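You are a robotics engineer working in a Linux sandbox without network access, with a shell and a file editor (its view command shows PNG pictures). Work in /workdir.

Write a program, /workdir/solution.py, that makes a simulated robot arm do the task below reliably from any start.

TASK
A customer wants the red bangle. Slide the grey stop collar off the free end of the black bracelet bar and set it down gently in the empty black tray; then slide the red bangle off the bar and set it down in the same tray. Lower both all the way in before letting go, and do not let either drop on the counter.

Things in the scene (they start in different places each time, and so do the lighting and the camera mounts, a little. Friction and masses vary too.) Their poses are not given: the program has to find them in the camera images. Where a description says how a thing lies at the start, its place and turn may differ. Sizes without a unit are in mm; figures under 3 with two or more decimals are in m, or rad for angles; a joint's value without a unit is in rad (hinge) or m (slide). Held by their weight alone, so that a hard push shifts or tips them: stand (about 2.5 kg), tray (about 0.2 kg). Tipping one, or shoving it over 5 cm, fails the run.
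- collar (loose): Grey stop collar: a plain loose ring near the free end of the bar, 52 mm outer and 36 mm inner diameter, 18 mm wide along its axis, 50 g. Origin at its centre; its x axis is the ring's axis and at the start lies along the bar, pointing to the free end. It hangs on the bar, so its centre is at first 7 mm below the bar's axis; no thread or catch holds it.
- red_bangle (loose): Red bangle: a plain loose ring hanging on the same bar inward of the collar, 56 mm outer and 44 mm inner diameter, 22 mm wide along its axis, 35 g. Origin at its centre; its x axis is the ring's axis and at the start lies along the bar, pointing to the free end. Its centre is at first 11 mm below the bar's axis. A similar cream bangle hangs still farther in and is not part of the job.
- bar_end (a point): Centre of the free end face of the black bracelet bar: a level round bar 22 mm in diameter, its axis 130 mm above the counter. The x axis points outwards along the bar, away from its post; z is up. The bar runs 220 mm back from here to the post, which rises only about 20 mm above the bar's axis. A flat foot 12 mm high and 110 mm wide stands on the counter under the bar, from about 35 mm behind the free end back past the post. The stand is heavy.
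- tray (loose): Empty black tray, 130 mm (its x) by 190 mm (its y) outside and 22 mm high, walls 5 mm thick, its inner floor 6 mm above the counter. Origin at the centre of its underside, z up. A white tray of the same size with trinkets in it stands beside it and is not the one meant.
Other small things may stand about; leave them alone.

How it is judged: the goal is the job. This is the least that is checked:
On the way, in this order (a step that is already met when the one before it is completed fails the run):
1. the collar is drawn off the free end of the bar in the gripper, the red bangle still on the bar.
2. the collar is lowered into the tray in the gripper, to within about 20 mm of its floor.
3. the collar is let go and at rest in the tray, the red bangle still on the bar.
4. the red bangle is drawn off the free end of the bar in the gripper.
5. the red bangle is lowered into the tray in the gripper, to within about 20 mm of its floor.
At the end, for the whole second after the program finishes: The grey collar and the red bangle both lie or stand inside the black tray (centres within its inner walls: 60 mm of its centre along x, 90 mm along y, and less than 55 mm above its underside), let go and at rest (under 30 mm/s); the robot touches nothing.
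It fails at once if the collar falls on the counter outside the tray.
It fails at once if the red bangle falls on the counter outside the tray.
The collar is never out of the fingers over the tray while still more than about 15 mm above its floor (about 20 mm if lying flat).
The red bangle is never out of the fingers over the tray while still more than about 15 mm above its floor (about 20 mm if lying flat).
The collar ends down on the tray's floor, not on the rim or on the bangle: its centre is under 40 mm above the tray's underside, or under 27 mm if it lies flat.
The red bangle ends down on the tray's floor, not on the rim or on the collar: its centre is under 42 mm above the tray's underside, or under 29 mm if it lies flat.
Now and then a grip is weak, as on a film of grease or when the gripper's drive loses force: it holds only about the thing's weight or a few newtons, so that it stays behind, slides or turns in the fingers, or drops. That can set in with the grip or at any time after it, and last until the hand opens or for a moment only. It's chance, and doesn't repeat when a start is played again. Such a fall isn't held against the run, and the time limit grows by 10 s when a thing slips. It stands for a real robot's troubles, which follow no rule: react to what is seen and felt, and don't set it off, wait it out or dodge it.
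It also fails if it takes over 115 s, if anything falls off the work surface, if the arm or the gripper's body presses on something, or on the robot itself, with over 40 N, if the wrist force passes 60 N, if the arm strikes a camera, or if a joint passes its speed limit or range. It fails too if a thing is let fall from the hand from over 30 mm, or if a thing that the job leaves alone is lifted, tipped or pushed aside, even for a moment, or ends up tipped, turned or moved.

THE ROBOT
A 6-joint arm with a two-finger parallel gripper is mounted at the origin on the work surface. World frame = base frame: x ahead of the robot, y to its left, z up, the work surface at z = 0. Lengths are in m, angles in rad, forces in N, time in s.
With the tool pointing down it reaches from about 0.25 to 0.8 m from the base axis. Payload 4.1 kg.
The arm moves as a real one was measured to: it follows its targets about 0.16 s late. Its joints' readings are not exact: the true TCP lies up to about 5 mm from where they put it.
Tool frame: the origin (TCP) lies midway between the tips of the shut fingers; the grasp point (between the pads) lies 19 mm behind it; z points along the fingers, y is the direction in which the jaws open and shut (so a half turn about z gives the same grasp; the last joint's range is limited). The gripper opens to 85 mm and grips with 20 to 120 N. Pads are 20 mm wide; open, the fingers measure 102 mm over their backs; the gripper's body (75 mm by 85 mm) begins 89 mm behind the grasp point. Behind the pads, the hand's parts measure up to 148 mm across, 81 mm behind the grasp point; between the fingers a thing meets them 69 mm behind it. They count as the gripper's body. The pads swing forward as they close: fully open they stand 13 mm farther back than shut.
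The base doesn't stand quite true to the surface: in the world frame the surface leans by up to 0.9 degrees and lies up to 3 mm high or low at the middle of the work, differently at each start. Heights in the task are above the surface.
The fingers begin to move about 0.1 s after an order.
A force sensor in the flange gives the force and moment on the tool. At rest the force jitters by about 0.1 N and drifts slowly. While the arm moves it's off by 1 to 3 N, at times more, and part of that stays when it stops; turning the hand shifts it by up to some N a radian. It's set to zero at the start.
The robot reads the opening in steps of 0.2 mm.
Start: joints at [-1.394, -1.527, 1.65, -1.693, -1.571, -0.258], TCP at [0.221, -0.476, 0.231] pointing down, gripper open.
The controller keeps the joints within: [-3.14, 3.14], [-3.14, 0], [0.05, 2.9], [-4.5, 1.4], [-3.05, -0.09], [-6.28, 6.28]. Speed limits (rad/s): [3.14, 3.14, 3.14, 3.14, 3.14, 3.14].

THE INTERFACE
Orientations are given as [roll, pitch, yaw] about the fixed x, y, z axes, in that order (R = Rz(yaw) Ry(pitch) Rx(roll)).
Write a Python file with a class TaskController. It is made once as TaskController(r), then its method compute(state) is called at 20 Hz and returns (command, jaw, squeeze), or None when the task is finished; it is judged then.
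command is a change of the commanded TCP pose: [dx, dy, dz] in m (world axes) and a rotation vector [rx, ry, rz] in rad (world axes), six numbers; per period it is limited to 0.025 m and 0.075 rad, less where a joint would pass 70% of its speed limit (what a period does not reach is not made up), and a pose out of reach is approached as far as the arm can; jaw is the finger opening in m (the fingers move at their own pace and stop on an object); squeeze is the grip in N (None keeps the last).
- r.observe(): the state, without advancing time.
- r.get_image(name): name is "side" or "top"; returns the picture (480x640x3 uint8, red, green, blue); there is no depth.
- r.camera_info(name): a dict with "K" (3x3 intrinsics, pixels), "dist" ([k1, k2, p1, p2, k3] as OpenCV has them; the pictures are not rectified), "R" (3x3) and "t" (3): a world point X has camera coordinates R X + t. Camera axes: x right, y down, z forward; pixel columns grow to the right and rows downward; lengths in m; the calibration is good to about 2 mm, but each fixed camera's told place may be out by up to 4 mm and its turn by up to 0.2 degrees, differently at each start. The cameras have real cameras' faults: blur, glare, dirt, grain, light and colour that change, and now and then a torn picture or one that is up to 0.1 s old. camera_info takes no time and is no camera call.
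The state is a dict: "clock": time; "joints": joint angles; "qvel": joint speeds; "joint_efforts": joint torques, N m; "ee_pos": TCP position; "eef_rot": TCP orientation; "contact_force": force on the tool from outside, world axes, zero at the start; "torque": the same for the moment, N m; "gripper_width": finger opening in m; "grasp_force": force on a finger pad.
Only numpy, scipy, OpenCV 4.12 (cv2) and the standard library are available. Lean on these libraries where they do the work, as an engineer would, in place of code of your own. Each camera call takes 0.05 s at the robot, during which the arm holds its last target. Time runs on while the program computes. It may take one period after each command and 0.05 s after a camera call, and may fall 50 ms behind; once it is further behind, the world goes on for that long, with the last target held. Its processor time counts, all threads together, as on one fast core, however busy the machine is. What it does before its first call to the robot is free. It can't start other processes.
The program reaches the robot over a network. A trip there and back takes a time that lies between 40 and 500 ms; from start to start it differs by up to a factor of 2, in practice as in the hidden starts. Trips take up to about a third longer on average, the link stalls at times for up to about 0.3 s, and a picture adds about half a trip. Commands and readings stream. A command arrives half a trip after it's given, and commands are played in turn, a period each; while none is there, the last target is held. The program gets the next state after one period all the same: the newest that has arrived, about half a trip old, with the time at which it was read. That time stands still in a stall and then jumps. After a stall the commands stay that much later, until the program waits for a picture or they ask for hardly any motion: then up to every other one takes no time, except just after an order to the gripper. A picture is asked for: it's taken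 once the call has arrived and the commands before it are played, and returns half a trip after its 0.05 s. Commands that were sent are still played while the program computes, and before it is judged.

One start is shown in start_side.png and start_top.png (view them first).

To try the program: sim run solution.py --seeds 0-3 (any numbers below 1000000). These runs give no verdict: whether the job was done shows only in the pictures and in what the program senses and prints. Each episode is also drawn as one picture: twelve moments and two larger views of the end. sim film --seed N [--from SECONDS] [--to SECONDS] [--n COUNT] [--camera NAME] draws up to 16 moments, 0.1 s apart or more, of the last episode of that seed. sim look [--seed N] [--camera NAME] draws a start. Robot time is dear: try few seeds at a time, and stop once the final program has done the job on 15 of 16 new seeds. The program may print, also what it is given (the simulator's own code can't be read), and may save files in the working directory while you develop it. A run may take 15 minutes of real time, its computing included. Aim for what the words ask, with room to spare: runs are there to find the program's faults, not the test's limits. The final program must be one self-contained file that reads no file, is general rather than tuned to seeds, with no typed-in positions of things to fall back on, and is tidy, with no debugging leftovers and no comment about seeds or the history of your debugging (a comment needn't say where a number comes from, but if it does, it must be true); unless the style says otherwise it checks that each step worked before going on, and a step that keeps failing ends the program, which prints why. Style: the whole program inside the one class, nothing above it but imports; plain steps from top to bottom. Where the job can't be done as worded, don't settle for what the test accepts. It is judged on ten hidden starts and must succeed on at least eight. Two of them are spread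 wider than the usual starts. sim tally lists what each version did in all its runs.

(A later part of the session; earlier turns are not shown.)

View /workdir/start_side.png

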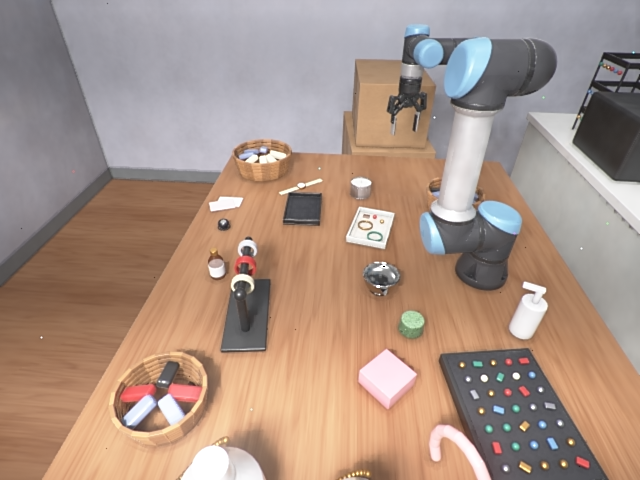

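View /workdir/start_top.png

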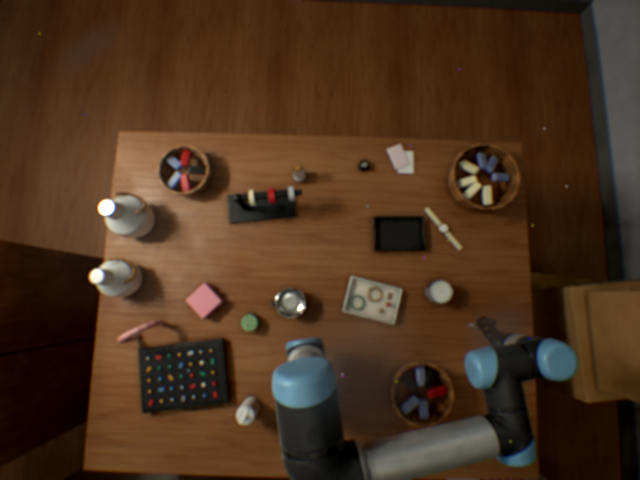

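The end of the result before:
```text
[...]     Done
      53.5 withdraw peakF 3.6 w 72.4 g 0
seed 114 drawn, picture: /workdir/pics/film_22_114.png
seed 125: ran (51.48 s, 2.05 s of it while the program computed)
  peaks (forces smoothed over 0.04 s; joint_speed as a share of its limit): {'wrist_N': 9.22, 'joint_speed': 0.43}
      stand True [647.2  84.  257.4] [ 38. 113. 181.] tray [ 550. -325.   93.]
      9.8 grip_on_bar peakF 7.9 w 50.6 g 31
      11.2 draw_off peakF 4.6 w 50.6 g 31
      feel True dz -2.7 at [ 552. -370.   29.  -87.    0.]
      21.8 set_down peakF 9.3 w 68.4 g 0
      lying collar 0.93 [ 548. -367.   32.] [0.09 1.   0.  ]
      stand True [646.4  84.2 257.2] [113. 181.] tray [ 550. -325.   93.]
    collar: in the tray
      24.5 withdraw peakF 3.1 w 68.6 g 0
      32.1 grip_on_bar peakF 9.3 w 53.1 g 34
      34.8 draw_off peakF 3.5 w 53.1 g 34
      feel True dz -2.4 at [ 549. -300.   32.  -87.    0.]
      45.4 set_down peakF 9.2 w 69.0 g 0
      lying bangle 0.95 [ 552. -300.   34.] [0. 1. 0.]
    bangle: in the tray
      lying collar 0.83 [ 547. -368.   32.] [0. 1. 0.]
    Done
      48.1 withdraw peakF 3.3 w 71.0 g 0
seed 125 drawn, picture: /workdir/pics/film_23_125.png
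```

```bash
cd /workdir; cat > t7.py <<'E'
from t5 import *
log,pics,info=pickle.load(open('data/r127.pkl','rb'))
r=R(info,None); c=T(r); seq=iter(pics); c.take_pictures=lambda n:{k:v.astype('f4') for k,v in next(seq)[1].items()}
c.survey(); out=[]
for t,p in pics[1:4]:
  for n in c.CAMERAS:
    e=c.new_ring_pixels('bangle',n,p[n].astype('f4'))
    out.append(np.hstack([p[n][...,::-1],np.dstack([e*255]*3).astype('u1')])[100:400])
print(c.ring_level)
cv2.imwrite('pics/z.png',np.vstack(out[2:]))
E
python3 t7.py; python3 show.py data/r135.pkl 2 grip_on_bar draw_off | awk '$2>54 && $2<58' | cut -c1-130
```

View /workdir/pics/z.png

```text
{('collar', 'top'): np.float32(105.740845), ('collar', 'side'): np.float32(254.59839), ('bangle', 'top'): np.float32(0.3894551), ('bangle', 'side'): np.float32(0.3431215)}
grip_on_bar 54.02 [485.4 114.2 100. ] [-0.  0.  0.] [-0.2  1.   0.3] [ 0.2 -0.2  0. ] 38 85.0 0.0
grip_on_bar 54.08 [485.4 114.2 100. ] [-0.  0. -0.] [-0.1  1.   0.2] [-0.  -0.1 -0.1] 38 85.0 0.0
grip_on_bar 54.17 [485.4 114.2 100. ] [-0.  0.  0.] [0.  0.9 0.2] [ 0.1 -0.1 -0. ] 38 82.1 0.0
grip_on_bar 54.17 [485.4 114.2 100. ] [-0.  0.  0.] [0.  0.9 0.2] [ 0.1 -0.1 -0. ] 38 82.1 0.0
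grip_on_bar 54.42 [485.4 114.2 100. ] [0. 0. 0.] [-0.3  0.9  0.2] [ 0.1 -0.  -0.1] 38 67.3 0.0
grip_on_bar 54.52 [485.4 114.2 100. ] [0. 0. 0.] [-0.1  0.8  0.1] [ 0.  -0.1  0.1] 38 61.0 0.0
grip_on_bar 54.62 [485.4 114.2 100. ] [0. 0. 0.] [1.1 1.  0.7] [ 0.6 -1.9  0. ] 38 55.3 2.7
grip_on_bar 54.73 [485.4 114.2 100. ] [0.3 0.  0.3] [1.3 1.1 2.2] [ 0.9 -3.4  0.1] 38 53.3 31.6
grip_on_bar 54.83 [485.4 114.2 100. ] [0.3 0.  0.3] [1.1 1.2 2.1] [ 0.8 -3.6  0.1] 38 53.3 31.6
grip_on_bar 54.93 [485.4 114.2 100. ] [0.3 0.  0.3] [1.5 1.1 2.4] [ 0.8 -3.6  0.1] 38 53.3 31.6
grip_on_bar 55.03 [485.4 114.3 100.9] [ 0.2 -0.  -0.6] [1.4 1.3 2.3] [ 0.9 -3.6  0.2] 38 53.3 31.6
grip_on_bar 55.10 [485.6 114.3 103. ] [ 0.1 -0.1 -2.7] [1.1 1.2 2.3] [ 0.8 -3.5  0.2] 38 53.3 31.6
grip_on_bar 55.20 [485.8 114.4 105.7] [-0.1 -0.1 -5.4] [1.  1.1 2.4] [ 0.9 -3.6 -0. ] 38 53.3 31.6
grip_on_bar 55.33 [486.  114.5 108.2] [-0.3 -0.2 -7.9] [1.4 1.1 2.4] [ 0.8 -3.6  0.1] 38 53.3 31.6
grip_on_bar 55.43 [486.1 114.5 109.8] [-0.4 -0.3 -9.5] [1.4 1.3 2.3] [ 0.7 -3.5  0.1] 38 53.3 31.6
draw_off 55.52 [486.2 114.2 110. ] [-0.6  0.  -9.7] [1.2 1.1 2.1] [ 0.9 -3.2  0.1] 38 53.3 31.5
draw_off 55.62 [486.7 112.8 110. ] [-1.3  1.4 -9.5] [ 0.2  0.8 -0.7] [ 0.2 -0.3  0. ] 38 53.3 31.4
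draw_off 55.67 [487.7 110.3 110. ] [-2.3  4.  -9.3] [ 0.1  0.6 -1. ] [ 0.1 -0.   0. ] 38 53.3 31.5
draw_off 55.77 [489.1 106.7 110. ] [-3.6  7.6 -8.3] [ 0.1  0.5 -0.9] [ 0.1 -0.2 -0.1] 38 53.3 31.5
draw_off 55.87 [490.9 101.9 110. ] [-5.3 12.5 -6.2] [ 0.1  0.8 -1.3] [ 0.1 -0.2  0. ] 38 53.3 31.5
draw_off 55.98 [493.   96.3 110. ] [-7.2 18.1 -3.4] [ 0.6  0.7 -0.5] [ 0.1 -0.1  0.1] 38 53.3 31.5
draw_off 56.12 [495.1  90.7 110. ] [-9.1 23.8 -1. ] [ 0.1  0.5 -0.8] [ 0.1 -0.2 -0. ] 38 53.3 31.5
draw_off 56.23 [497.3  85.1 110. ] [-11.1  29.3  -0.3] [-0.1  0.9 -1. ] [ 0.3 -0.1  0. ] 38 53.3 31.5
draw_off 56.33 [499.4  79.4 110. ] [-12.9  34.1  -0.1] [-0.2  0.9 -0.9] [ 0.3 -0.2  0. ] 38 53.3 31.5
draw_off 56.43 [501.5  73.8 110. ] [-14.4  37.9  -0. ] [ 0.6  1.3 -1.2] [ 0.3 -0.  -0.1] 38 53.3 31.5
draw_off 56.48 [503.6  68.2 110. ] [-16.1  42.5  -0. ] [ 0.2  1.2 -1.4] [ 0.3 -0.1  0. ] 38 53.3 31.5
draw_off 56.48 [505.8  62.6 110. ] [-18.2  48.1  -0. ] [ 0.2  1.2 -1.4] [ 0.3 -0.1  0. ] 38 53.3 31.5
draw_off 56.58 [507.9  57.  110. ] [-19.1  50.3  -0. ] [-0.2  1.1 -1.2] [ 0.3 -0.   0. ] 38 53.3 31.5
draw_off 56.74 [510.   51.4 110. ] [-18.2  48.1  -0. ] [-0.3  0.7 -0.6] [ 0.2 -0.  -0. ] 38 53.3 31.5
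draw_off 56.84 [512.1  45.8 110. ] [-18.3  48.3  -0. ] [ 0.1  0.5 -1.1] [ 0.1 -0.  -0. ] 38 53.3 31.5
draw_off 57.02 [514.2  40.2 110. ] [-16.7  44.1  -0. ] [ 0.3  0.6 -1.1] [ 0.1 -0.   0. ] 38 53.3 31.5
draw_off 57.12 [516.4  34.5 110. ] [-16.7  44.1  -0. ] [-0.4  0.4  0.1] [ 0.  -0.2 -0. ] 38 53.3 31.5
draw_off 57.22 [518.5  28.9 110. ] [-16.7  44.1  -0. ] [-0.5  0.9 -0.5] [ 0.  -0.1  0. ] 38 53.3 31.5
draw_off 57.30 [520.6  23.3 110. ] [-17.1  45.1  -0. ] [-0.1  0.2 -0.3] [-0.3 -0.2 -0. ] 38 53.3 31.5
draw_off 57.40 [522.7  17.7 110. ] [-17.3  45.8  -0. ] [ 0.6  1.3 -0.5] [ 0.1 -0.1  0.2] 38 53.3 31.5
draw_off 57.51 [524.9  12.1 110. ] [-17.3  45.8  -0. ] [ 0.6  1.4 -1. ] [ 0.1 -0.1 -0. ] 38 53.3 31.5
draw_off 57.61 [527.    6.5 110. ] [-17.4  45.9  -0. ] [-0.1  0.7 -0.5] [ 0.1 -0.2 -0.1] 38 53.3 31.5
draw_off 57.68 [529.1   0.9 110. ] [-17.9  47.4  -0. ] [ 0.4  0.6 -0.5] [ 0.1 -0.1  0. ] 38 53.3 31.5
```

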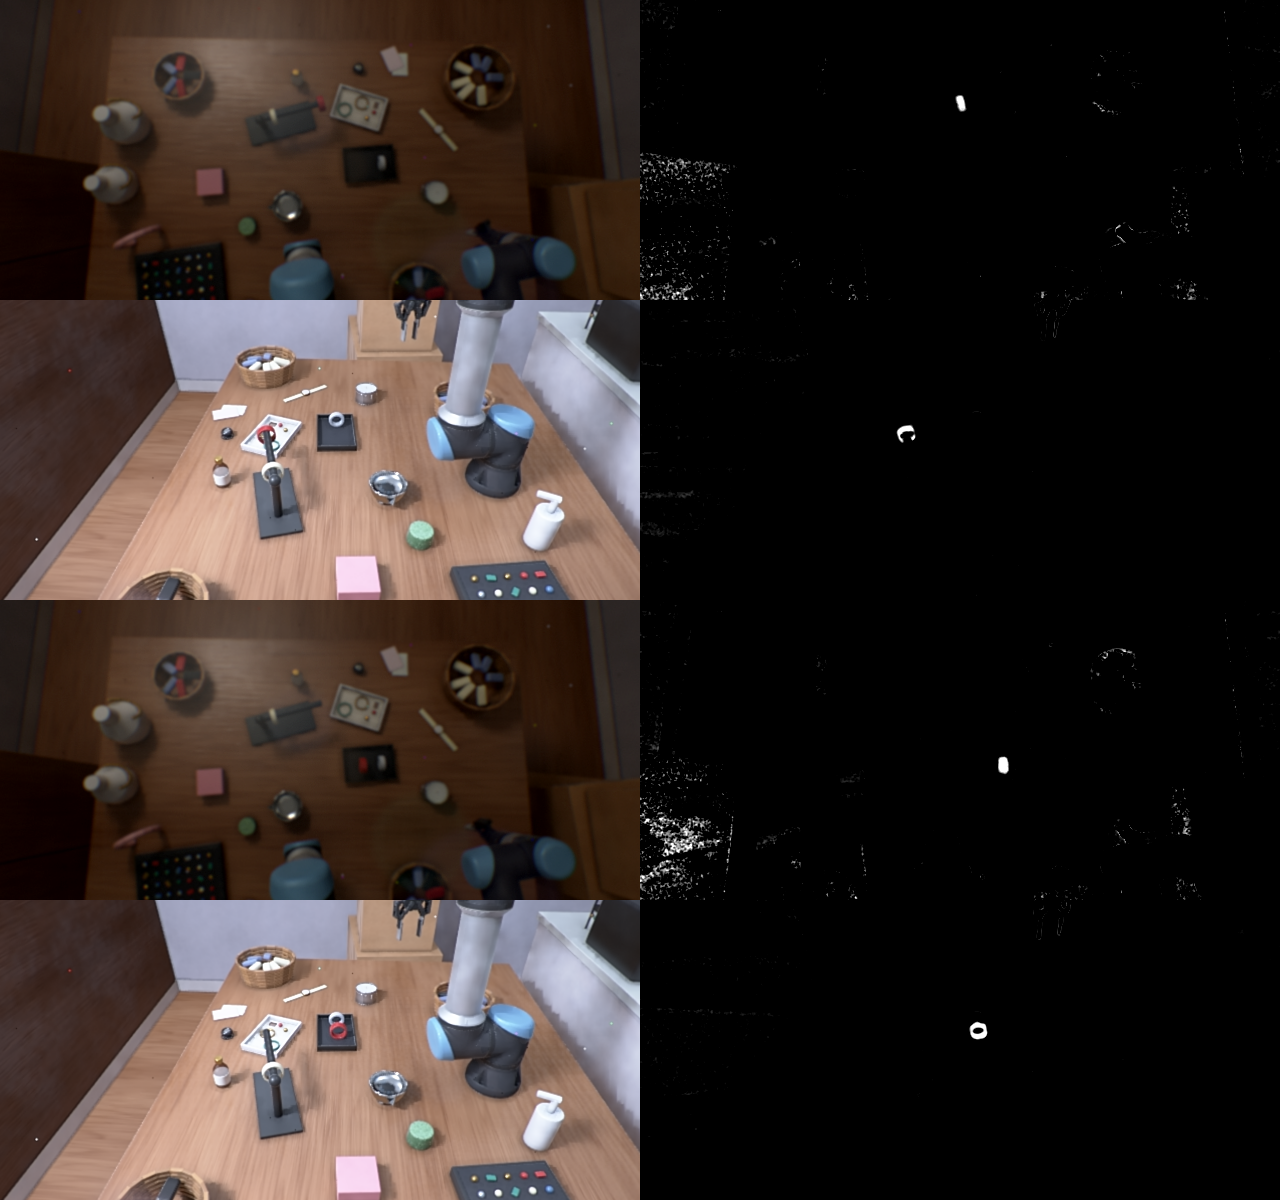

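```bash
cd /workdir; python3 - <<'E'
s=open('solution.py').read()
def rep(a,b):
    global s
    assert s.count(a)==1,a
    s=s.replace(a,b)
rep("self.travel(self.backed_off(grasp, 0.09))","self.travel(self.backed_off(grasp, 0.09), ring)")
rep("self.travel(self.backed_off(place, 0.09))","self.travel(self.backed_off(place, 0.09), ring)")
rep("def travel(self, goal):","def travel(self, goal, ring):")
rep("self.jaw + 0.02, self.stand_obstacles(), loaded","self.jaw + 0.02, self.stand_obstacles(ring), loaded")
rep("tall, low = self.stand_obstacles(), ","tall, low = self.stand_obstacles(ring), ")
rep("def stand_obstacles(self, ignore=None):","def stand_obstacles(self, ignore):")
rep('''                self.first_tubes = self.stand_model(np.r_[self.stand, list(self.hanging.values())])[0]
''','''                self.first_tubes, _ = self.stand_model(self.stand_values())
''')
rep('''        guess = np.r_[self.stand, list(self.hanging.values())]
''','''        guess = self.stand_values()
''')
rep('''    def stand_model(self, values):''','''    def stand_values(self):
        return np.r_[self.stand, list(self.hanging.values())]

    def stand_model(self, values):''')
rep('''            lead = np.interp(height - expected, [-0.012, -0.005, 0, 0.01], [24, 11, 11, 32]) / stiffness
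''','''            most_force = np.interp(height - expected, [-0.012, -0.005, 0, 0.01], [24, 11, 11, 32])
            lead = most_force / stiffness
''')
rep('''        self.hanging = {}  # ring on''','''        self.stand = None  # [x, y, yaw] of the bar's free end
        self.tray = None  # [x, y, yaw of its long side]
        self.hanging = {}  # ring on''')
rep('''        """The foot's rectangle, for a stand given as [x, y, yaw] of the bar's free end."""''','''        """The rectangle [x, y, yaw] of the stand's foot."""''')
rep('''        """A pose over the tray's floor with room for ring and hand; the collar goes at the far end."""''','''        """A pose on the tray's floor with room for ring and hand; the collar at the far end."""''')
rep('''        # Each way is (yaw, width, extra height, penalty). A standing ring can be taken by its faces.''','''        # A way is (yaw, width, extra height, penalty). A standing ring's faces will also do.''')
rep('''        # A shadow can draw one fit's free end astray. The top camera judges the rings' depths best.''','''        # A shadow can draw one fit's free end astray. The top camera judges ring depths best.''')
rep('''            share = (profile - profile.min()) / max(self.ring_level[ring, cam] - profile.min(), 0.01)
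''','''            bare = profile.min()
            share = (profile - bare) / max(self.ring_level[ring, cam] - bare, 0.01)
''')
rep('''        tubes = [(self.on_bar_line(stand, self.BAR_LENGTH / 2''','''        half_post = (self.POST_HEIGHT - self.FOOT_HEIGHT) / 2
        tubes = [(self.on_bar_line(stand, self.BAR_LENGTH / 2''')
rep('''(self.POST_HEIGHT + self.FOOT_HEIGHT) / 2),
                  self.UP, self.POST_RADIUS, 0, (self.POST_HEIGHT - self.FOOT_HEIGHT) / 2)]''','''self.FOOT_HEIGHT + half_post),
                  self.UP, self.POST_RADIUS, 0, half_post)]''')
rep('''self.look_for("collar", True)''','''self.look_for("collar", placed=True)''')
rep('''                spheres += [np.r_[centre + 0.021 * self.heading(angle)[[2, 0, 1]] @ frame, 0.011]
                            for angle in np.radians(np.arange(0, 360, 20))]''','''                spheres += [np.r_[centre + 0.021 * self.heading(angle)[:2] @ frame[1:], 0.011]
                            for angle in np.radians(np.arange(0, 360, 20))]''')
rep('''            tubes = [(centre, axis, outer, inner, half)] + self.first_tubes
''','''            # No change shows where the stand and its rings were at first: they hide the drawing.
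            tubes = [(centre, axis, outer, inner, half)] + self.first_tubes
''')
open('solution.py','w').write(s)
E
awk 'length>100' solution.py; wc -l solution.py; sed -n 1,330p solution.py
```

```bash
cd /workdir; sim run solution.py --seeds 2000-2003
```

```text
785 solution.py
import itertools

import cv2
import numpy as np
from scipy import ndimage
from scipy.optimize import least_squares
from scipy.spatial.transform import Rotation


class TaskController:
    """Slides the collar, then the red bangle, off the bar and sets each down in the black tray.

    job() lists the steps. A step that moves is a generator yielding one command per period.
    A hand pose is [x, y, z, yaw, tilt]: the grasp point, the heading of the tool's x axis,
    and the lean about the direction in which the jaws move. Units are m, rad, N and s.
    """

    # The things
    RINGS = {"collar": (0.026, 0.018, 0.009),  # outer radius, inner radius, half width
             "bangle": (0.028, 0.022, 0.011),
             "cream": (0.028, 0.022, 0.009)}
    BAR_HEIGHT, BAR_RADIUS, BAR_LENGTH = 0.130, 0.011, 0.220
    POST_HEIGHT, POST_RADIUS = 0.148, 0.012
    FOOT_SIZE, FOOT_HEIGHT, FOOT_SETBACK = np.array([0.245, 0.110]), 0.012, 0.035
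    TRAY_SIZE, TRAY_HEIGHT, TRAY_FLOOR, TRAY_WALL = np.array([0.190, 0.130]), 0.022, 0.006, 0.005

    # The robot
    PERIOD = 0.05
    GRASP_DEPTH = 0.019
    JAW_OPEN = 0.085
    PICK_SLACK = 0.024
    SQUEEZE = 30.0
    TRAVEL_HEIGHT = 0.21
    TOUCH_FORCE = 3.5
    STIFFNESS_AT_1M = 7200.0  # N/m, vertical; it goes roughly as 1 / reach
    ATTEMPTS = 4

    # The cameras, and the plan view of the arm's workspace into which pictures are warped
    CAMERAS = ("top", "side")
    BLUR = {"top": 1.5, "side": 1.1}
    PLAN_CORNER, PLAN_CELL, PLAN_SHAPE = np.array([0.1, -0.65]), 0.0025, (320, 520)

    UP = np.array([0.0, 0.0, 1.0])

    class Retry(Exception):
        """This attempt went wrong: look again and try again."""

    class Stop(Exception):
        """The job cannot go on."""

    def __init__(self, r):
        self.robot = r
        self.cameras = {cam: r.camera_info(cam) for cam in self.CAMERAS}
        self.projection = {cam: info["K"] @ np.column_stack([info["R"], info["t"]])
                           for cam, info in self.cameras.items()}
        cells = np.meshgrid(*map(np.arange, self.PLAN_SHAPE))
        self.plan_xy = self.PLAN_CORNER + self.PLAN_CELL * np.dstack(cells)
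        self.stand = None  # [x, y, yaw] of the bar's free end
        self.tray = None  # [x, y, yaw of its long side]
        self.hanging = {}  # ring on the bar -> its distance from the free end
        self.lying = {}  # ring off the bar -> (centre, axis)
        self.forces = []
        self.pose = np.zeros(5)  # as last commanded
        self.jaw = self.JAW_OPEN
        self.holding = False
        self.steps = self.job()

    def compute(self, state):
        self.state = state
        self.forces.append(state["contact_force"])
        try:
            return next(self.steps, None)
        except self.Stop as why:
            print(f"Stopped: {why}")
            return None

    # ------------------------------------------------------------------ the job

    def job(self):
        self.pose = self.measured_pose()
        self.lookout = self.pose.copy()
        self.survey()
        for ring in ("collar", "bangle"):
            for _ in range(self.ATTEMPTS):
                try:
                    if ring in self.hanging:
                        yield from self.grip_on_bar(ring)
                        yield from self.draw_off(ring)
                    else:
                        yield from self.pick_up(ring)
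                    yield from self.set_down(ring)
                    placed = True
                except self.Retry as why:
                    print(f"{ring}: {why}")
                    placed = False
                yield from self.withdraw()
                self.look_for(ring, placed)
                if placed and self.in_tray(ring):
                    print(f"{ring}: in the tray")
                    break
            else:
                raise self.Stop(f"the {ring} is not set down after {self.ATTEMPTS} attempts")
        self.look_for("collar", placed=True)
        if not self.in_tray("collar"):
            raise self.Stop("the collar is no longer in the tray")
        print("Done")

    def survey(self):
        """Find the stand, its rings and the tray; keep the pictures to compare later ones with."""
        for _ in range(self.ATTEMPTS):
            self.reference = self.take_pictures(3)
            if self.find_stand_and_tray(self.reference) and self.refine_stand(self.reference):
                self.ring_level = {(ring, cam): self.sample_ring(ring, cam)
                                   for ring in ("collar", "bangle") for cam in self.CAMERAS}
                self.first_tubes, _ = self.stand_model(self.stand_values())
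                self.clutter = self.find_clutter(self.reference)
                return
        raise self.Stop("cannot make out the stand and the black tray")

    def grip_on_bar(self, ring):
        """Grip the ring across its diameter from above, and lift it until it clears the bar."""
        outer, inner, _ = self.RINGS[ring]
        centre = self.hanging_centre(ring, self.stand, self.hanging[ring])
        grasp = np.r_[centre, self.nearest_half_turn(self.stand[2]), 0]
        self.jaw = self.JAW_OPEN
        yield from self.move(self.raised(grasp, 0.075), 0.45)
        yield from self.settle(0.004)
        yield from self.move(grasp, 0.15)
        yield from self.settle()
        self.rest_force = self.force(4)
        yield from self.close_on(2 * outer)
        self.height_over_ring = outer
        sideways = self.heading(self.stand[2] + np.pi / 2)
        push = (self.force(4) - self.rest_force) @ sideways
        centring = np.clip(0.0007 * push, -0.004, 0.004) * sideways
        lift = (inner - self.BAR_RADIUS - 0.001) * self.UP
        yield from self.move(self.shifted(grasp, centring + lift), 0.03)

    def draw_off(self, ring):
        """Slide the ring past the free end, giving way wherever it presses on the bar."""
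        outwards = self.heading(self.stand[2])
        depth = start = self.hanging[ring]
        speed = 0.0
        for _ in range(round(12 / self.PERIOD)):
            if depth < -0.035:
                return
            if not self.firm_grip() and depth >= min(start, 0.025):
                yield from self.let_go(self.JAW_OPEN)
                raise self.Retry("the grip is weak, so it was left on the bar")
            force = self.force(3) - self.rest_force
            across = force - outwards * (force @ outwards)
            pressure = np.linalg.norm(across)
            give = 0.004 * across / pressure if pressure > self.TOUCH_FORCE else 0
            wanted = 0.0 if np.linalg.norm(force) > 9 else 0.06
            speed += np.clip(wanted - speed, -0.02, 0.006)
            depth -= speed * self.PERIOD
            yield from self.send(self.shifted(self.pose, (speed * outwards + give) * self.PERIOD))
        raise self.Stop(f"the {ring} jams on the bar")

    def pick_up(self, ring):
        """Pick up a ring that has slipped; if it lies flat, feel for the ground first."""
        centre, axis = self.lying[ring]
        grasp, width = self.plan_grasp(ring)
        ground = self.ground_height(centre)
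        self.jaw = width + self.PICK_SLACK
        yield from self.travel(self.backed_off(grasp, 0.09), ring)
        tips_down = ground + self.tip_drop(self.jaw, grasp[4])
        approach = max(tips_down + 0.028 - grasp[2], 0.008) / np.cos(grasp[4])
        yield from self.move(self.backed_off(grasp, approach), 0.1)
        lowest = tips_down - 0.012 if axis[2] > 0.5 else grasp[2]
        if (yield from self.feel_down(tips_down, lowest, towards=grasp)):
            if self.pose[2] > tips_down + 0.011:
                raise self.Retry("the fingers met something on the way down")
            error = self.pose[2] - tips_down
            grasp, ground = self.raised(grasp, error), ground + error
        yield from self.move(grasp, 0.03)
        yield from self.close_on(width)
        self.height_over_ring = grasp[2] - ground
        yield from self.move(self.raised(grasp, 0.004), 0.03)
        yield from self.move(self.backed_off(self.pose, 0.11), 0.15)

    def set_down(self, ring):
        """Carry the ring to a free place in the tray, feel for the floor, then let go."""
        opening = self.state["gripper_width"] + 0.018
        place = self.plan_place(ring, opening)
        yield from self.travel(self.backed_off(place, 0.09), ring)
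        yield from self.move(self.backed_off(place, 0.018), 0.12)
        if not (yield from self.feel_down(place[2], place[2] - 0.03, towards=place)):
            raise self.Stop(f"found no tray floor under the {ring}")
        yield from self.let_go(opening)

    def withdraw(self):
        """Take the empty hand out of the cameras' way."""
        self.holding = False
        yield from self.move(self.backed_off(self.pose, 0.09), 0.2)
        yield from self.move(self.raised(self.pose, max(self.TRAVEL_HEIGHT - self.pose[2], 0)), 0.4)
        yield from self.move(self.lookout, 0.45)
        yield from self.settle(0.01)

    def look_for(self, ring, placed):
        """Find out where the ring is now: on the bar, in the tray or elsewhere."""
        for count in (1, 3):
            pictures = self.take_pictures(count)
            score, lying = self.find_lying(ring, pictures, only_tray=placed and count == 1)
            bar_score, depth = (0, None) if placed else self.find_hanging(ring, pictures)
            if max(score, bar_score) > (0.45 if count == 1 else 0.25):
                break
        else:
            raise self.Stop(f"cannot see the {ring} anywhere")
        if bar_score > score:
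            self.lying.pop(ring, None)
            self.hanging[ring] = depth
        else:
            self.hanging.pop(ring, None)
            self.lying[ring] = lying
        if "bangle" in self.hanging:
            self.refine_stand(pictures)

    def in_tray(self, ring):
        inside = self.TRAY_SIZE - 2 * (self.TRAY_WALL + 0.005)
        return ring in self.lying and self.outside(self.lying[ring][0], self.tray, inside) < 0

    # ------------------------------------------------------------------ moving and feeling

    def send(self, pose):
        """Command one period's motion, and notice if the fingers have closed on nothing."""
        if self.holding and self.state["gripper_width"] < self.jaw + 0.002:
            raise self.Retry("it is not between the fingers")
        turn = self.rotation(pose) * self.rotation(self.pose).inv()
        command = np.r_[self.tcp(pose) - self.tcp(self.pose), turn.as_rotvec()]
        self.pose = pose
        yield command, self.jaw, self.SQUEEZE

    def wait(self, seconds):
        for _ in range(round(seconds / self.PERIOD)):
            yield from self.send(self.pose)

    def move(self, goal, top_speed):
        start, change = self.pose, goal - self.pose
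        seconds = 1.5 * max(np.linalg.norm(change[:3]) / top_speed, np.linalg.norm(change[3:]))
        count = max(int(np.ceil(seconds / self.PERIOD)), 4)
        for share in np.arange(1, count + 1) / count:
            yield from self.send(start + change * share ** 2 * (3 - 2 * share))

    def settle(self, tolerance=0.0005):
        """Wait until the arm has arrived; make up for motion that the controller cut short."""
        goal = self.pose
        for _ in range(2):
            for _ in range(round(2.5 / self.PERIOD)):
                if np.linalg.norm(self.measured_pose()[:3] - goal[:3]) < tolerance:
                    return
                yield from self.send(goal)
            if np.linalg.norm(self.force(4)) > 15:
                raise self.Stop("the hand is pressing on something")
            self.pose = self.measured_pose()
            yield from self.move(goal, 0.1)
        raise self.Stop("the arm cannot reach its target")

    def travel(self, goal, ring):
        """Go straight to the goal if the stand is out of the way, and over the top otherwise."""
        path = np.linspace(self.pose, goal, 40)
        room = self.clearance(path, self.jaw + 0.02, self.stand_obstacles(ring), loaded=True)
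        if room.min() < min(0.01, room[0] - 0.001):
            for waypoint in (self.pose, goal):
                rise = max(self.TRAVEL_HEIGHT - waypoint[2], 0)
                yield from self.move(self.raised(waypoint, rise), 0.3)
        yield from self.move(goal, 0.3 if self.holding else 0.45)
        yield from self.settle(0.004)

    def feel_down(self, expected, lowest, towards):
        """Sink to a pose and on down until something is touched; return whether it was.

        The command is kept only a little ahead of the measured height, least of all near the
        expected one, so the force stays small however late the readings are.
        """
        yield from self.settle()
        yield from self.wait(0.2)
        free = self.force(4)[2]
        start = self.pose
        stiffness = self.STIFFNESS_AT_1M / np.linalg.norm(start[:2])
        for _ in range(round(30 / self.PERIOD)):
            height = self.measured_pose()[2]
            if self.force(2)[2] - free > self.TOUCH_FORCE:
                yield from self.wait(0.3)
                if self.force(3)[2] - free > self.TOUCH_FORCE:
                    ease = self.measured_pose()[2] - self.pose[2] - 0.0002
                    yield from self.move(self.raised(self.pose, ease), 0.02)
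                    return True
            if height < lowest + 0.0005:
                break
            most_force = np.interp(height - expected, [-0.012, -0.005, 0, 0.01], [24, 11, 11, 32])
            lead = most_force / stiffness
            z = np.clip(max(height - lead, lowest), self.pose[2] - 0.0004, self.pose[2])
            share = min((start[2] - z) / (start[2] - towards[2]), 1)
            pose = start + share * (towards - start)
            yield from self.send(self.raised(pose, z - pose[2]))
        return False

    def close_on(self, width):
        """Close the fingers gently on something of the given width, and check the grip."""
        opening = self.jaw
        for jaw in np.linspace(opening, width - 0.004, 12):
            self.jaw = jaw
            yield from self.send(self.pose)
        self.jaw = max(width - 0.018, 0)
        yield from self.await_fingers(self.firm_grip)
        yield from self.wait(0.3)
        if not self.firm_grip():
            yield from self.let_go(opening)
            raise self.Retry("the fingers got no firm grip")
        self.holding = True

    def let_go(self, opening):
        self.holding = False
        self.jaw = min(opening, self.JAW_OPEN)
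        if not (yield from self.await_fingers(
                lambda: self.state["gripper_width"] > self.jaw - 0.003)):
            raise self.Stop("the fingers do not open")

    def await_fingers(self, done):
        for _ in range(round(2.5 / self.PERIOD)):
            if done():
                return True
            yield from self.send(self.pose)
        return False

    def firm_grip(self):
        return self.state["grasp_force"] > self.SQUEEZE / 2

    def force(self, samples):
```

```text
seed 2000: ran (48.31 s, 1.82 s of it while the program computed)
  peaks (forces smoothed over 0.04 s; joint_speed as a share of its limit): {'wrist_N': 18.73, 'joint_speed': 0.4}
  printed:
    collar: in the tray
    bangle: in the tray
    Done
seed 2001: ran (64.22 s, 2.08 s of it while the program computed)
  peaks (forces smoothed over 0.04 s; joint_speed as a share of its limit): {'wrist_N': 20.44, 'joint_speed': 0.43}
  printed:
    collar: in the tray
    bangle: in the tray
    Done
seed 2002: ran (50.13 s, 2.18 s of it while the program computed)
  peaks (forces smoothed over 0.04 s; joint_speed as a share of its limit): {'wrist_N': 11.04, 'joint_speed': 0.48}
  printed:
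    collar: in the tray
    bangle: in the tray
    Done
seed 2003: ran (60.44 s, 1.91 s of it while the program computed)
  peaks (forces smoothed over 0.04 s; joint_speed as a share of its limit): {'wrist_N': 11.75, 'joint_speed': 0.42}
  printed:
    collar: in the tray
    bangle: in the tray
    Done
seed 2000 drawn, picture: /workdir/pics/film_27_2000.png
seed 2001 drawn, picture: /workdir/pics/film_27_2001.png
seed 2002 drawn, picture: /workdir/pics/film_27_2002.png
seed 2003 drawn, picture: /workdir/pics/film_27_2003.png
4 run
```

```bash
cd /workdir; python3 - <<'E'
s=open('solution.py').read()
def rep(a,b):
    global s
    assert s.count(a)==1,a
    s=s.replace(a,b)
rep('''            score, lying = self.find_lying(ring, pictures, only_tray=placed and count == 1)
            bar_score, depth = (0, None) if placed else self.find_hanging(ring, pictures)
''','''            only_tray = placed and count == 1
            score, lying = self.find_lying(ring, pictures, only_tray)
            bar_score, depth = (0, None) if only_tray else self.find_hanging(ring, pictures)
''')
rep('''        inner = self.hanging["bangle" if ring == "collar" else "cream"]
''','''        inner = min(depth for other, depth in self.hanging.items() if other != ring)
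''')
open('solution.py','w').write(s)
E
sim run solution.py --seeds 3000-3003 | grep -v drawn;  sim run solution.py --seeds 3004-3007 | grep -v drawn
```

```text
seed 3000: ran (50.82 s, 1.97 s of it while the program computed)
  peaks (forces smoothed over 0.04 s; joint_speed as a share of its limit): {'wrist_N': 11.51, 'joint_speed': 0.46}
  printed:
    collar: in the tray
    bangle: in the tray
    Done
seed 3001: ran (49.68 s, 1.82 s of it while the program computed)
  peaks (forces smoothed over 0.04 s; joint_speed as a share of its limit): {'wrist_N': 8.81, 'joint_speed': 0.35}
  printed:
    collar: in the tray
    bangle: in the tray
    Done
seed 3002: ran (55.18 s, 1.83 s of it while the program computed)
  peaks (forces smoothed over 0.04 s; joint_speed as a share of its limit): {'wrist_N': 11.75, 'joint_speed': 0.45}
  printed:
    collar: in the tray
    bangle: in the tray
    Done
seed 3003: ran (64.29 s, 2.39 s of it while the program computed)
  peaks (forces smoothed over 0.04 s; joint_speed as a share of its limit): {'wrist_N': 16.96, 'joint_speed': 0.46}
  printed:
    collar: in the tray
    bangle: the fingers got no firm grip
    bangle: in the tray
    Done
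4 run
seed 3004: ran (47.24 s, 1.98 s of it while the program computed)
  peaks (forces smoothed over 0.04 s; joint_speed as a share of its limit): {'wrist_N': 13.87, 'joint_speed': 0.42}
  printed:
    collar: in the tray
    bangle: in the tray
    Done
seed 3005: ran (57.97 s, 1.83 s of it while the program computed)
  peaks (forces smoothed over 0.04 s; joint_speed as a share of its limit): {'wrist_N': 10.36, 'joint_speed': 0.51}
  printed:
    collar: in the tray
    bangle: in the tray
    Done
seed 3006: ran (48.33 s, 1.87 s of it while the program computed)
  peaks (forces smoothed over 0.04 s; joint_speed as a share of its limit): {'wrist_N': 10.4, 'joint_speed': 0.46}
  printed:
    collar: in the tray
    bangle: in the tray
    Done
seed 3007: ran (50.47 s, 1.86 s of it while the program computed)
  peaks (forces smoothed over 0.04 s; joint_speed as a share of its limit): {'wrist_N': 15.09, 'joint_speed': 0.4}
  printed:
    collar: in the tray
    bangle: in the tray
    Done
4 run
```

```bash
cd /workdir; sim run solution.py --seeds 3008-3011 | grep -v drawn;  sim run solution.py --seeds 3012-3015 | grep -v drawn; python3 - <<'E'
import cv2,glob,numpy as np
T=[]
for s in range(3000,3016):
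    im=cv2.imread(glob.glob(f'pics/film_*_{s}.png')[-1]); a=im[675+140:675+310,170:450]; b=im[675+150:675+320,600+170:600+370]
    t=np.hstack([a,b]).copy(); cv2.putText(t,str(s),(3,15),0,.5,(255,255,255),2); T.append(t)
cv2.imwrite('pics/z.png',cv2.resize(np.vstack([np.hstack(T[i:i+2]) for i in range(0,16,2)]),None,fx=1.45,fy=1.45,interpolation=cv2.INTER_CUBIC))
E
```

View /workdir/pics/z.png

```text
seed 3008: ran (47.84 s, 2.13 s of it while the program computed)
  peaks (forces smoothed over 0.04 s; joint_speed as a share of its limit): {'wrist_N': 16.49, 'joint_speed': 0.42}
  printed:
    collar: in the tray
    bangle: in the tray
    Done
seed 3009: ran (50.2 s, 2.0 s of it while the program computed)
  peaks (forces smoothed over 0.04 s; joint_speed as a share of its limit): {'wrist_N': 11.47, 'joint_speed': 0.52}
  printed:
    collar: in the tray
    bangle: in the tray
    Done
seed 3010: ran (44.98 s, 1.91 s of it while the program computed)
  peaks (forces smoothed over 0.04 s; joint_speed as a share of its limit): {'wrist_N': 15.55, 'joint_speed': 0.51}
  printed:
    collar: in the tray
    bangle: in the tray
    Done
seed 3011: ran (67.78 s, 2.27 s of it while the program computed)
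  peaks (forces smoothed over 0.04 s; joint_speed as a share of its limit): {'wrist_N': 15.15, 'joint_speed': 0.43}
  printed:
    collar: in the tray
    bangle: the grip is weak, so it was left on the bar
    bangle: in the tray
    Done
4 run
seed 3012: ran (53.48 s, 1.92 s of it while the program computed)
  peaks (forces smoothed over 0.04 s; joint_speed as a share of its limit): {'wrist_N': 18.38, 'joint_speed': 0.43}
  printed:
    collar: in the tray
    bangle: in the tray
    Done
seed 3013: ran (53.22 s, 2.07 s of it while the program computed)
  peaks (forces smoothed over 0.04 s; joint_speed as a share of its limit): {'wrist_N': 9.43, 'joint_speed': 0.48}
  printed:
    collar: in the tray
    bangle: in the tray
    Done
seed 3014: ran (65.5 s, 2.15 s of it while the program computed)
  peaks (forces smoothed over 0.04 s; joint_speed as a share of its limit): {'wrist_N': 18.65, 'joint_speed': 0.51}
  printed:
    collar: in the tray
    bangle: the fingers got no firm grip
    bangle: in the tray
    Done
seed 3015: ran (54.7 s, 1.71 s of it while the program computed)
  peaks (forces smoothed over 0.04 s; joint_speed as a share of its limit): {'wrist_N': 9.94, 'joint_speed': 0.5}
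  printed:
    collar: in the tray
    bangle: in the tray
    Done
4 run
```

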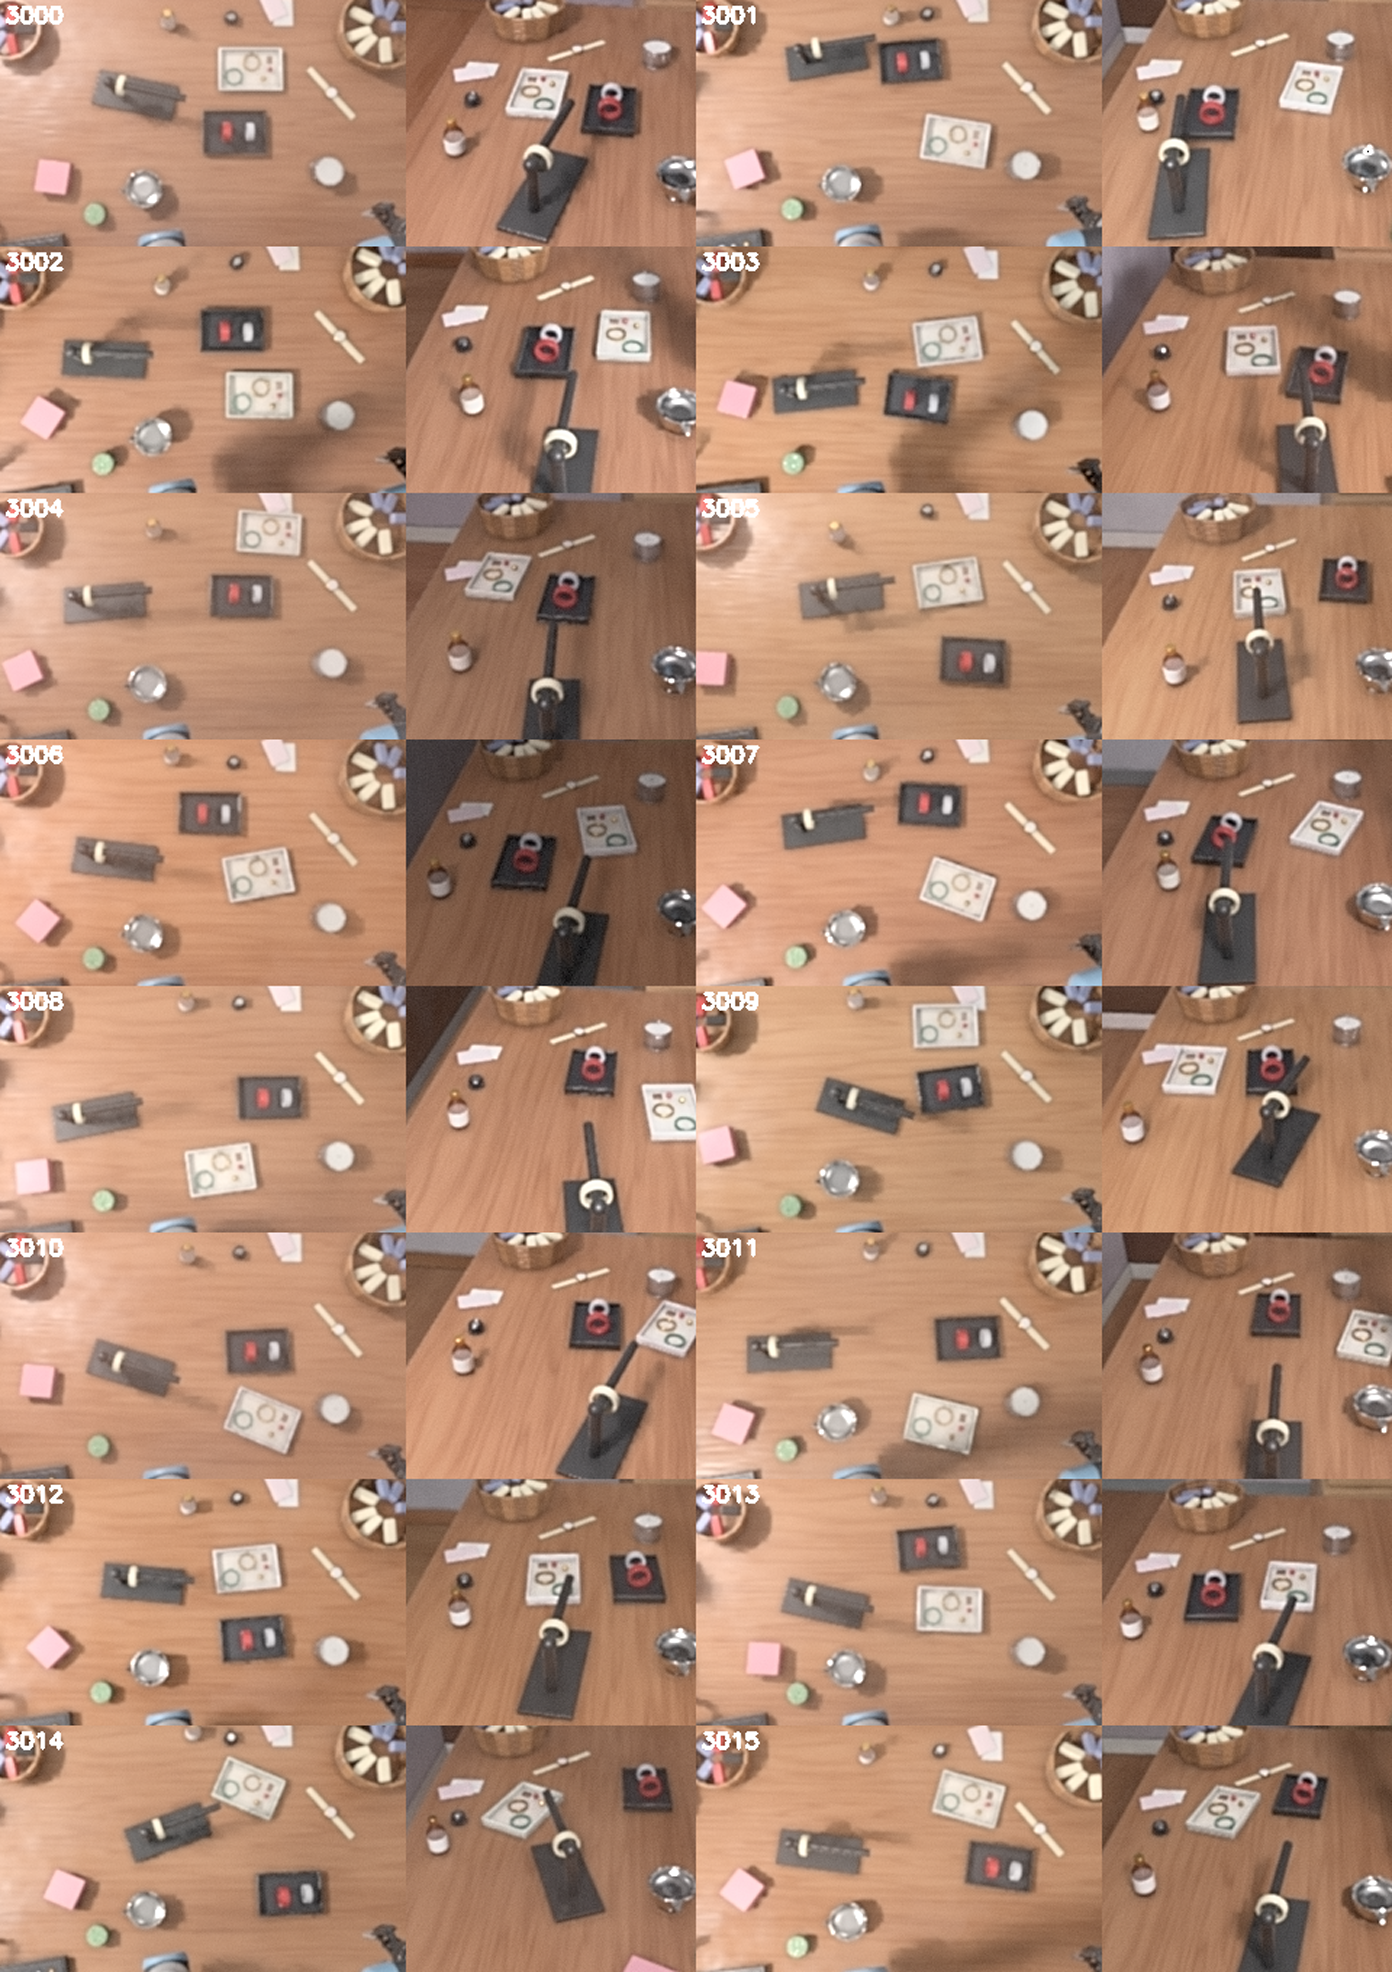

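```bash
cd /workdir; a=$(sim film --seed 3003 --from 28 --to 39 --n 12 --camera side | sed 's/picture: //'); b=$(sim film --seed 3014 --from 29 --to 40 --n 12 --camera side| sed 's/picture: //'); python3 - $a $b <<'E'
import cv2,sys,numpy as np
R=[]
for f in sys.argv[1:]:
    im=cv2.imread(f); print(im.shape); h,w=im.shape[0]//3,im.shape[1]//4
    T=[cv2.resize(im[r*h:(r+1)*h,c*w:(c+1)*w][int(h*.33):int(h*.7),int(w*.38):int(w*.62)],(300,346),interpolation=cv2.INTER_CUBIC) for r in range(3) for c in range(4)]
    R+=[np.hstack(T[:6]),np.hstack(T[6:])]
cv2.imwrite('pics/z.png',np.vstack(R))
E
sim tally | tail -20; grep -n -i "seed\|debug\|pickle\|open(" solution.py
```

View /workdir/pics/z.png

```text
(675, 1200, 3)
(675, 1200, 3)
version 1, cap.py: 2 runs, on seeds 0-1; peak wrist force 0 N, highest fall 0 mm, largest shift of a thing to be left alone 0 mm
version 2, cap.py: 10 runs, on seeds 2-11; peak wrist force 0 N, highest fall 0 mm, largest shift of a thing to be left alone 0 mm
version 3, exp1.py: 1 runs, on seeds 2; peak wrist force 23 N, highest fall 0 mm, largest shift of a thing to be left alone 0 mm
version 4, dev.py: 3 runs, on seeds 11,116,144; peak wrist force 19 N, highest fall 0 mm, largest shift of a thing to be left alone 0 mm
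version 5, dev.py: 1 runs, on seeds 4; peak wrist force 15 N, highest fall 85 mm, largest shift of a thing to be left alone 0 mm
version 6, dev.py: 1 runs, on seeds 8; peak wrist force 24 N, highest fall 14 mm, largest shift of a thing to be left alone 0 mm
version 7, dev.py: 1 runs, on seeds 5; peak wrist force 37 N, highest fall 12 mm, largest shift of a thing to be left alone 0 mm
version 8, dev.py: 1 runs, on seeds 135; peak wrist force 18 N, highest fall 15 mm, largest shift of a thing to be left alone 0 mm
version 9, dev.py: 1 runs, on seeds 127; peak wrist force 10 N, highest fall 4 mm, largest shift of a thing to be left alone 0 mm
version 10, dev.py: 2 runs, on seeds 114,125; peak wrist force 10 N, highest fall 0 mm, largest shift of a thing to be left alone 0 mm
version 11, solution.py: 4 runs, on seeds 2000-2003; peak wrist force 20 N, highest fall 0 mm, largest shift of a thing to be left alone 0 mm
version 12, solution.py as it stands: 16 runs, on seeds 3000-3015; peak wrist force 19 N, highest fall 3 mm, largest shift of a thing to be left alone 0 mm
```

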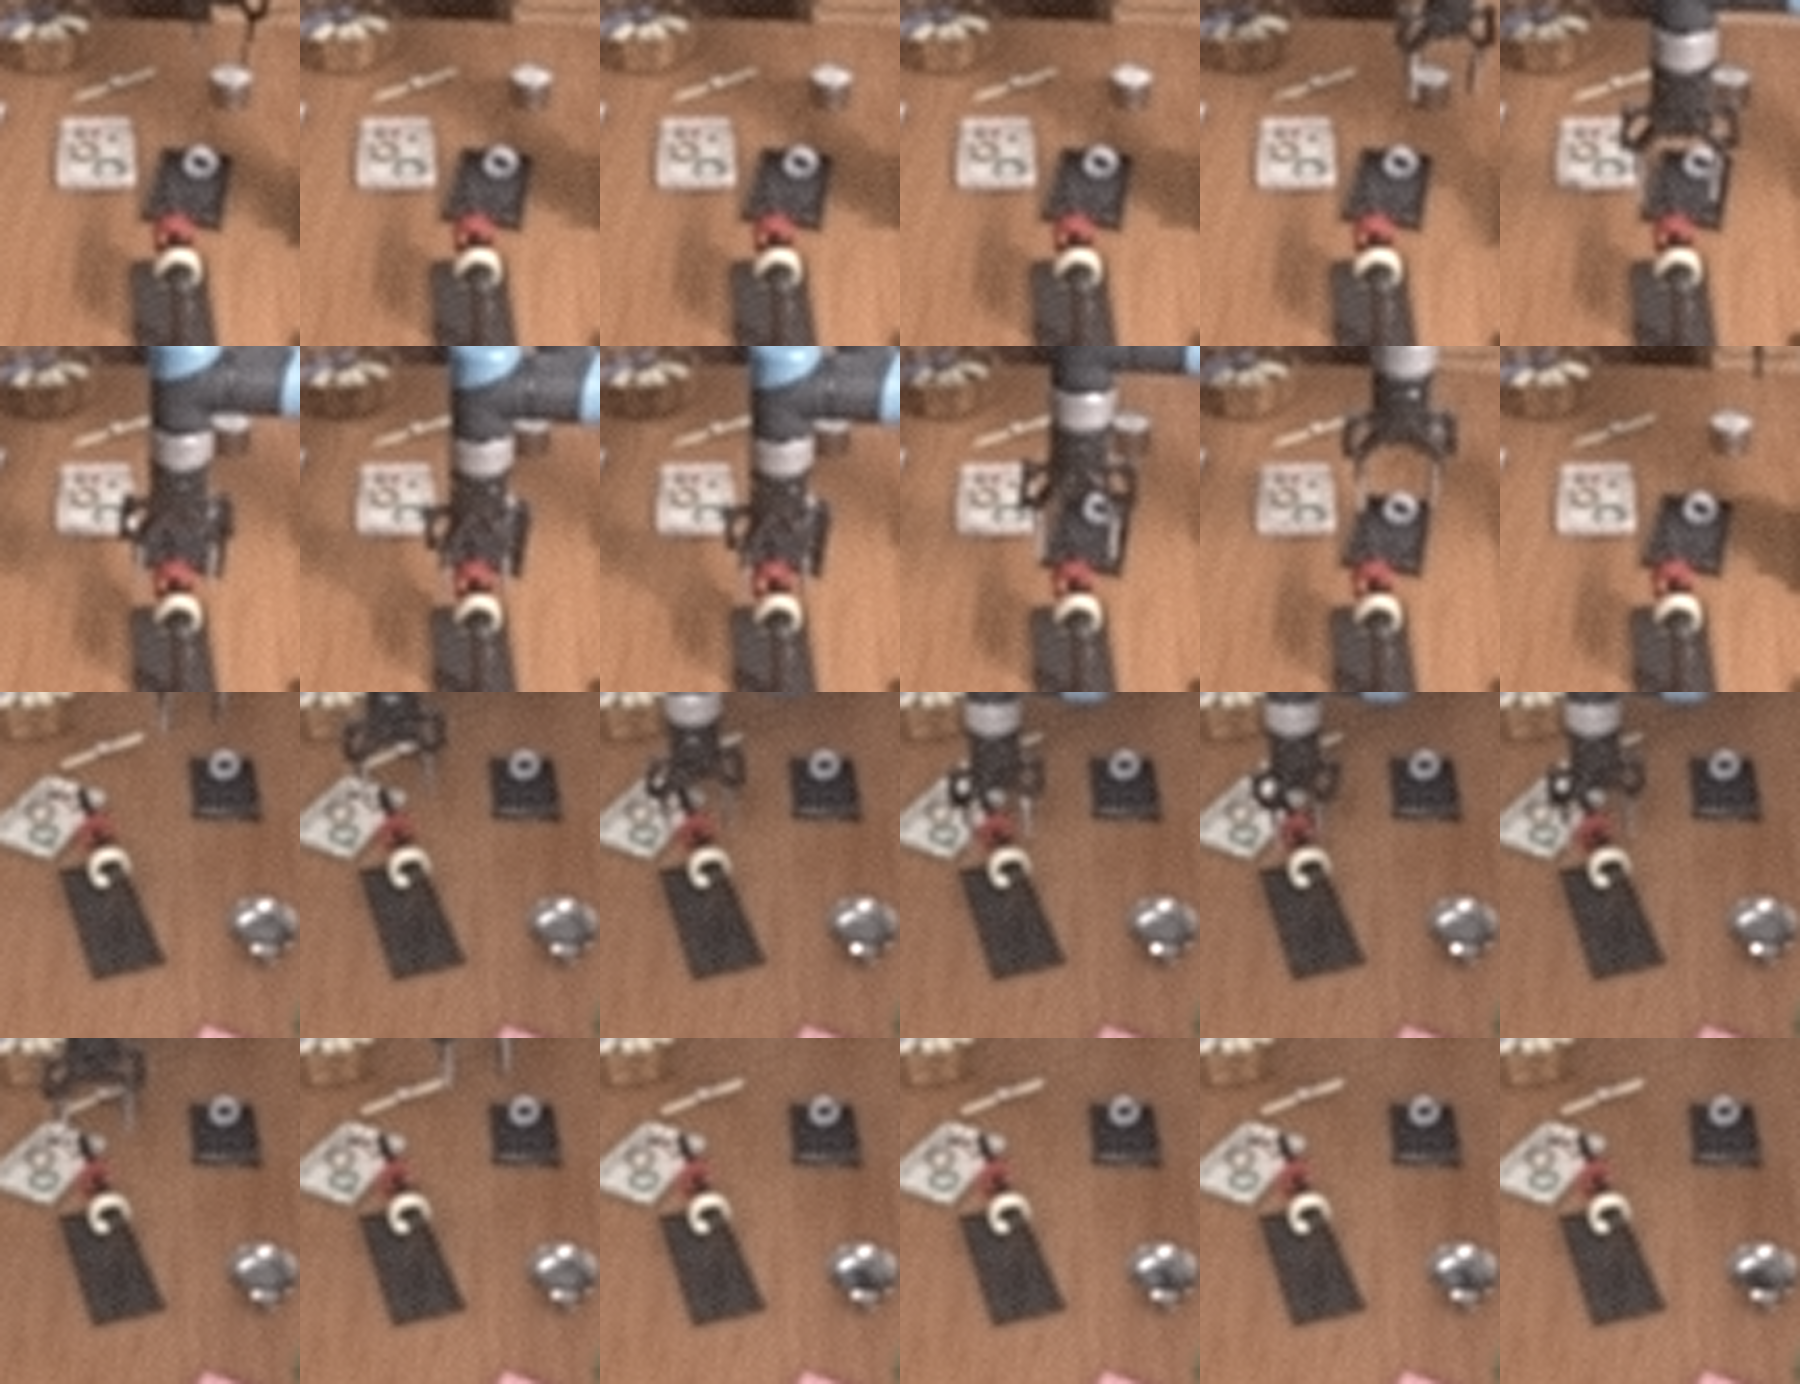

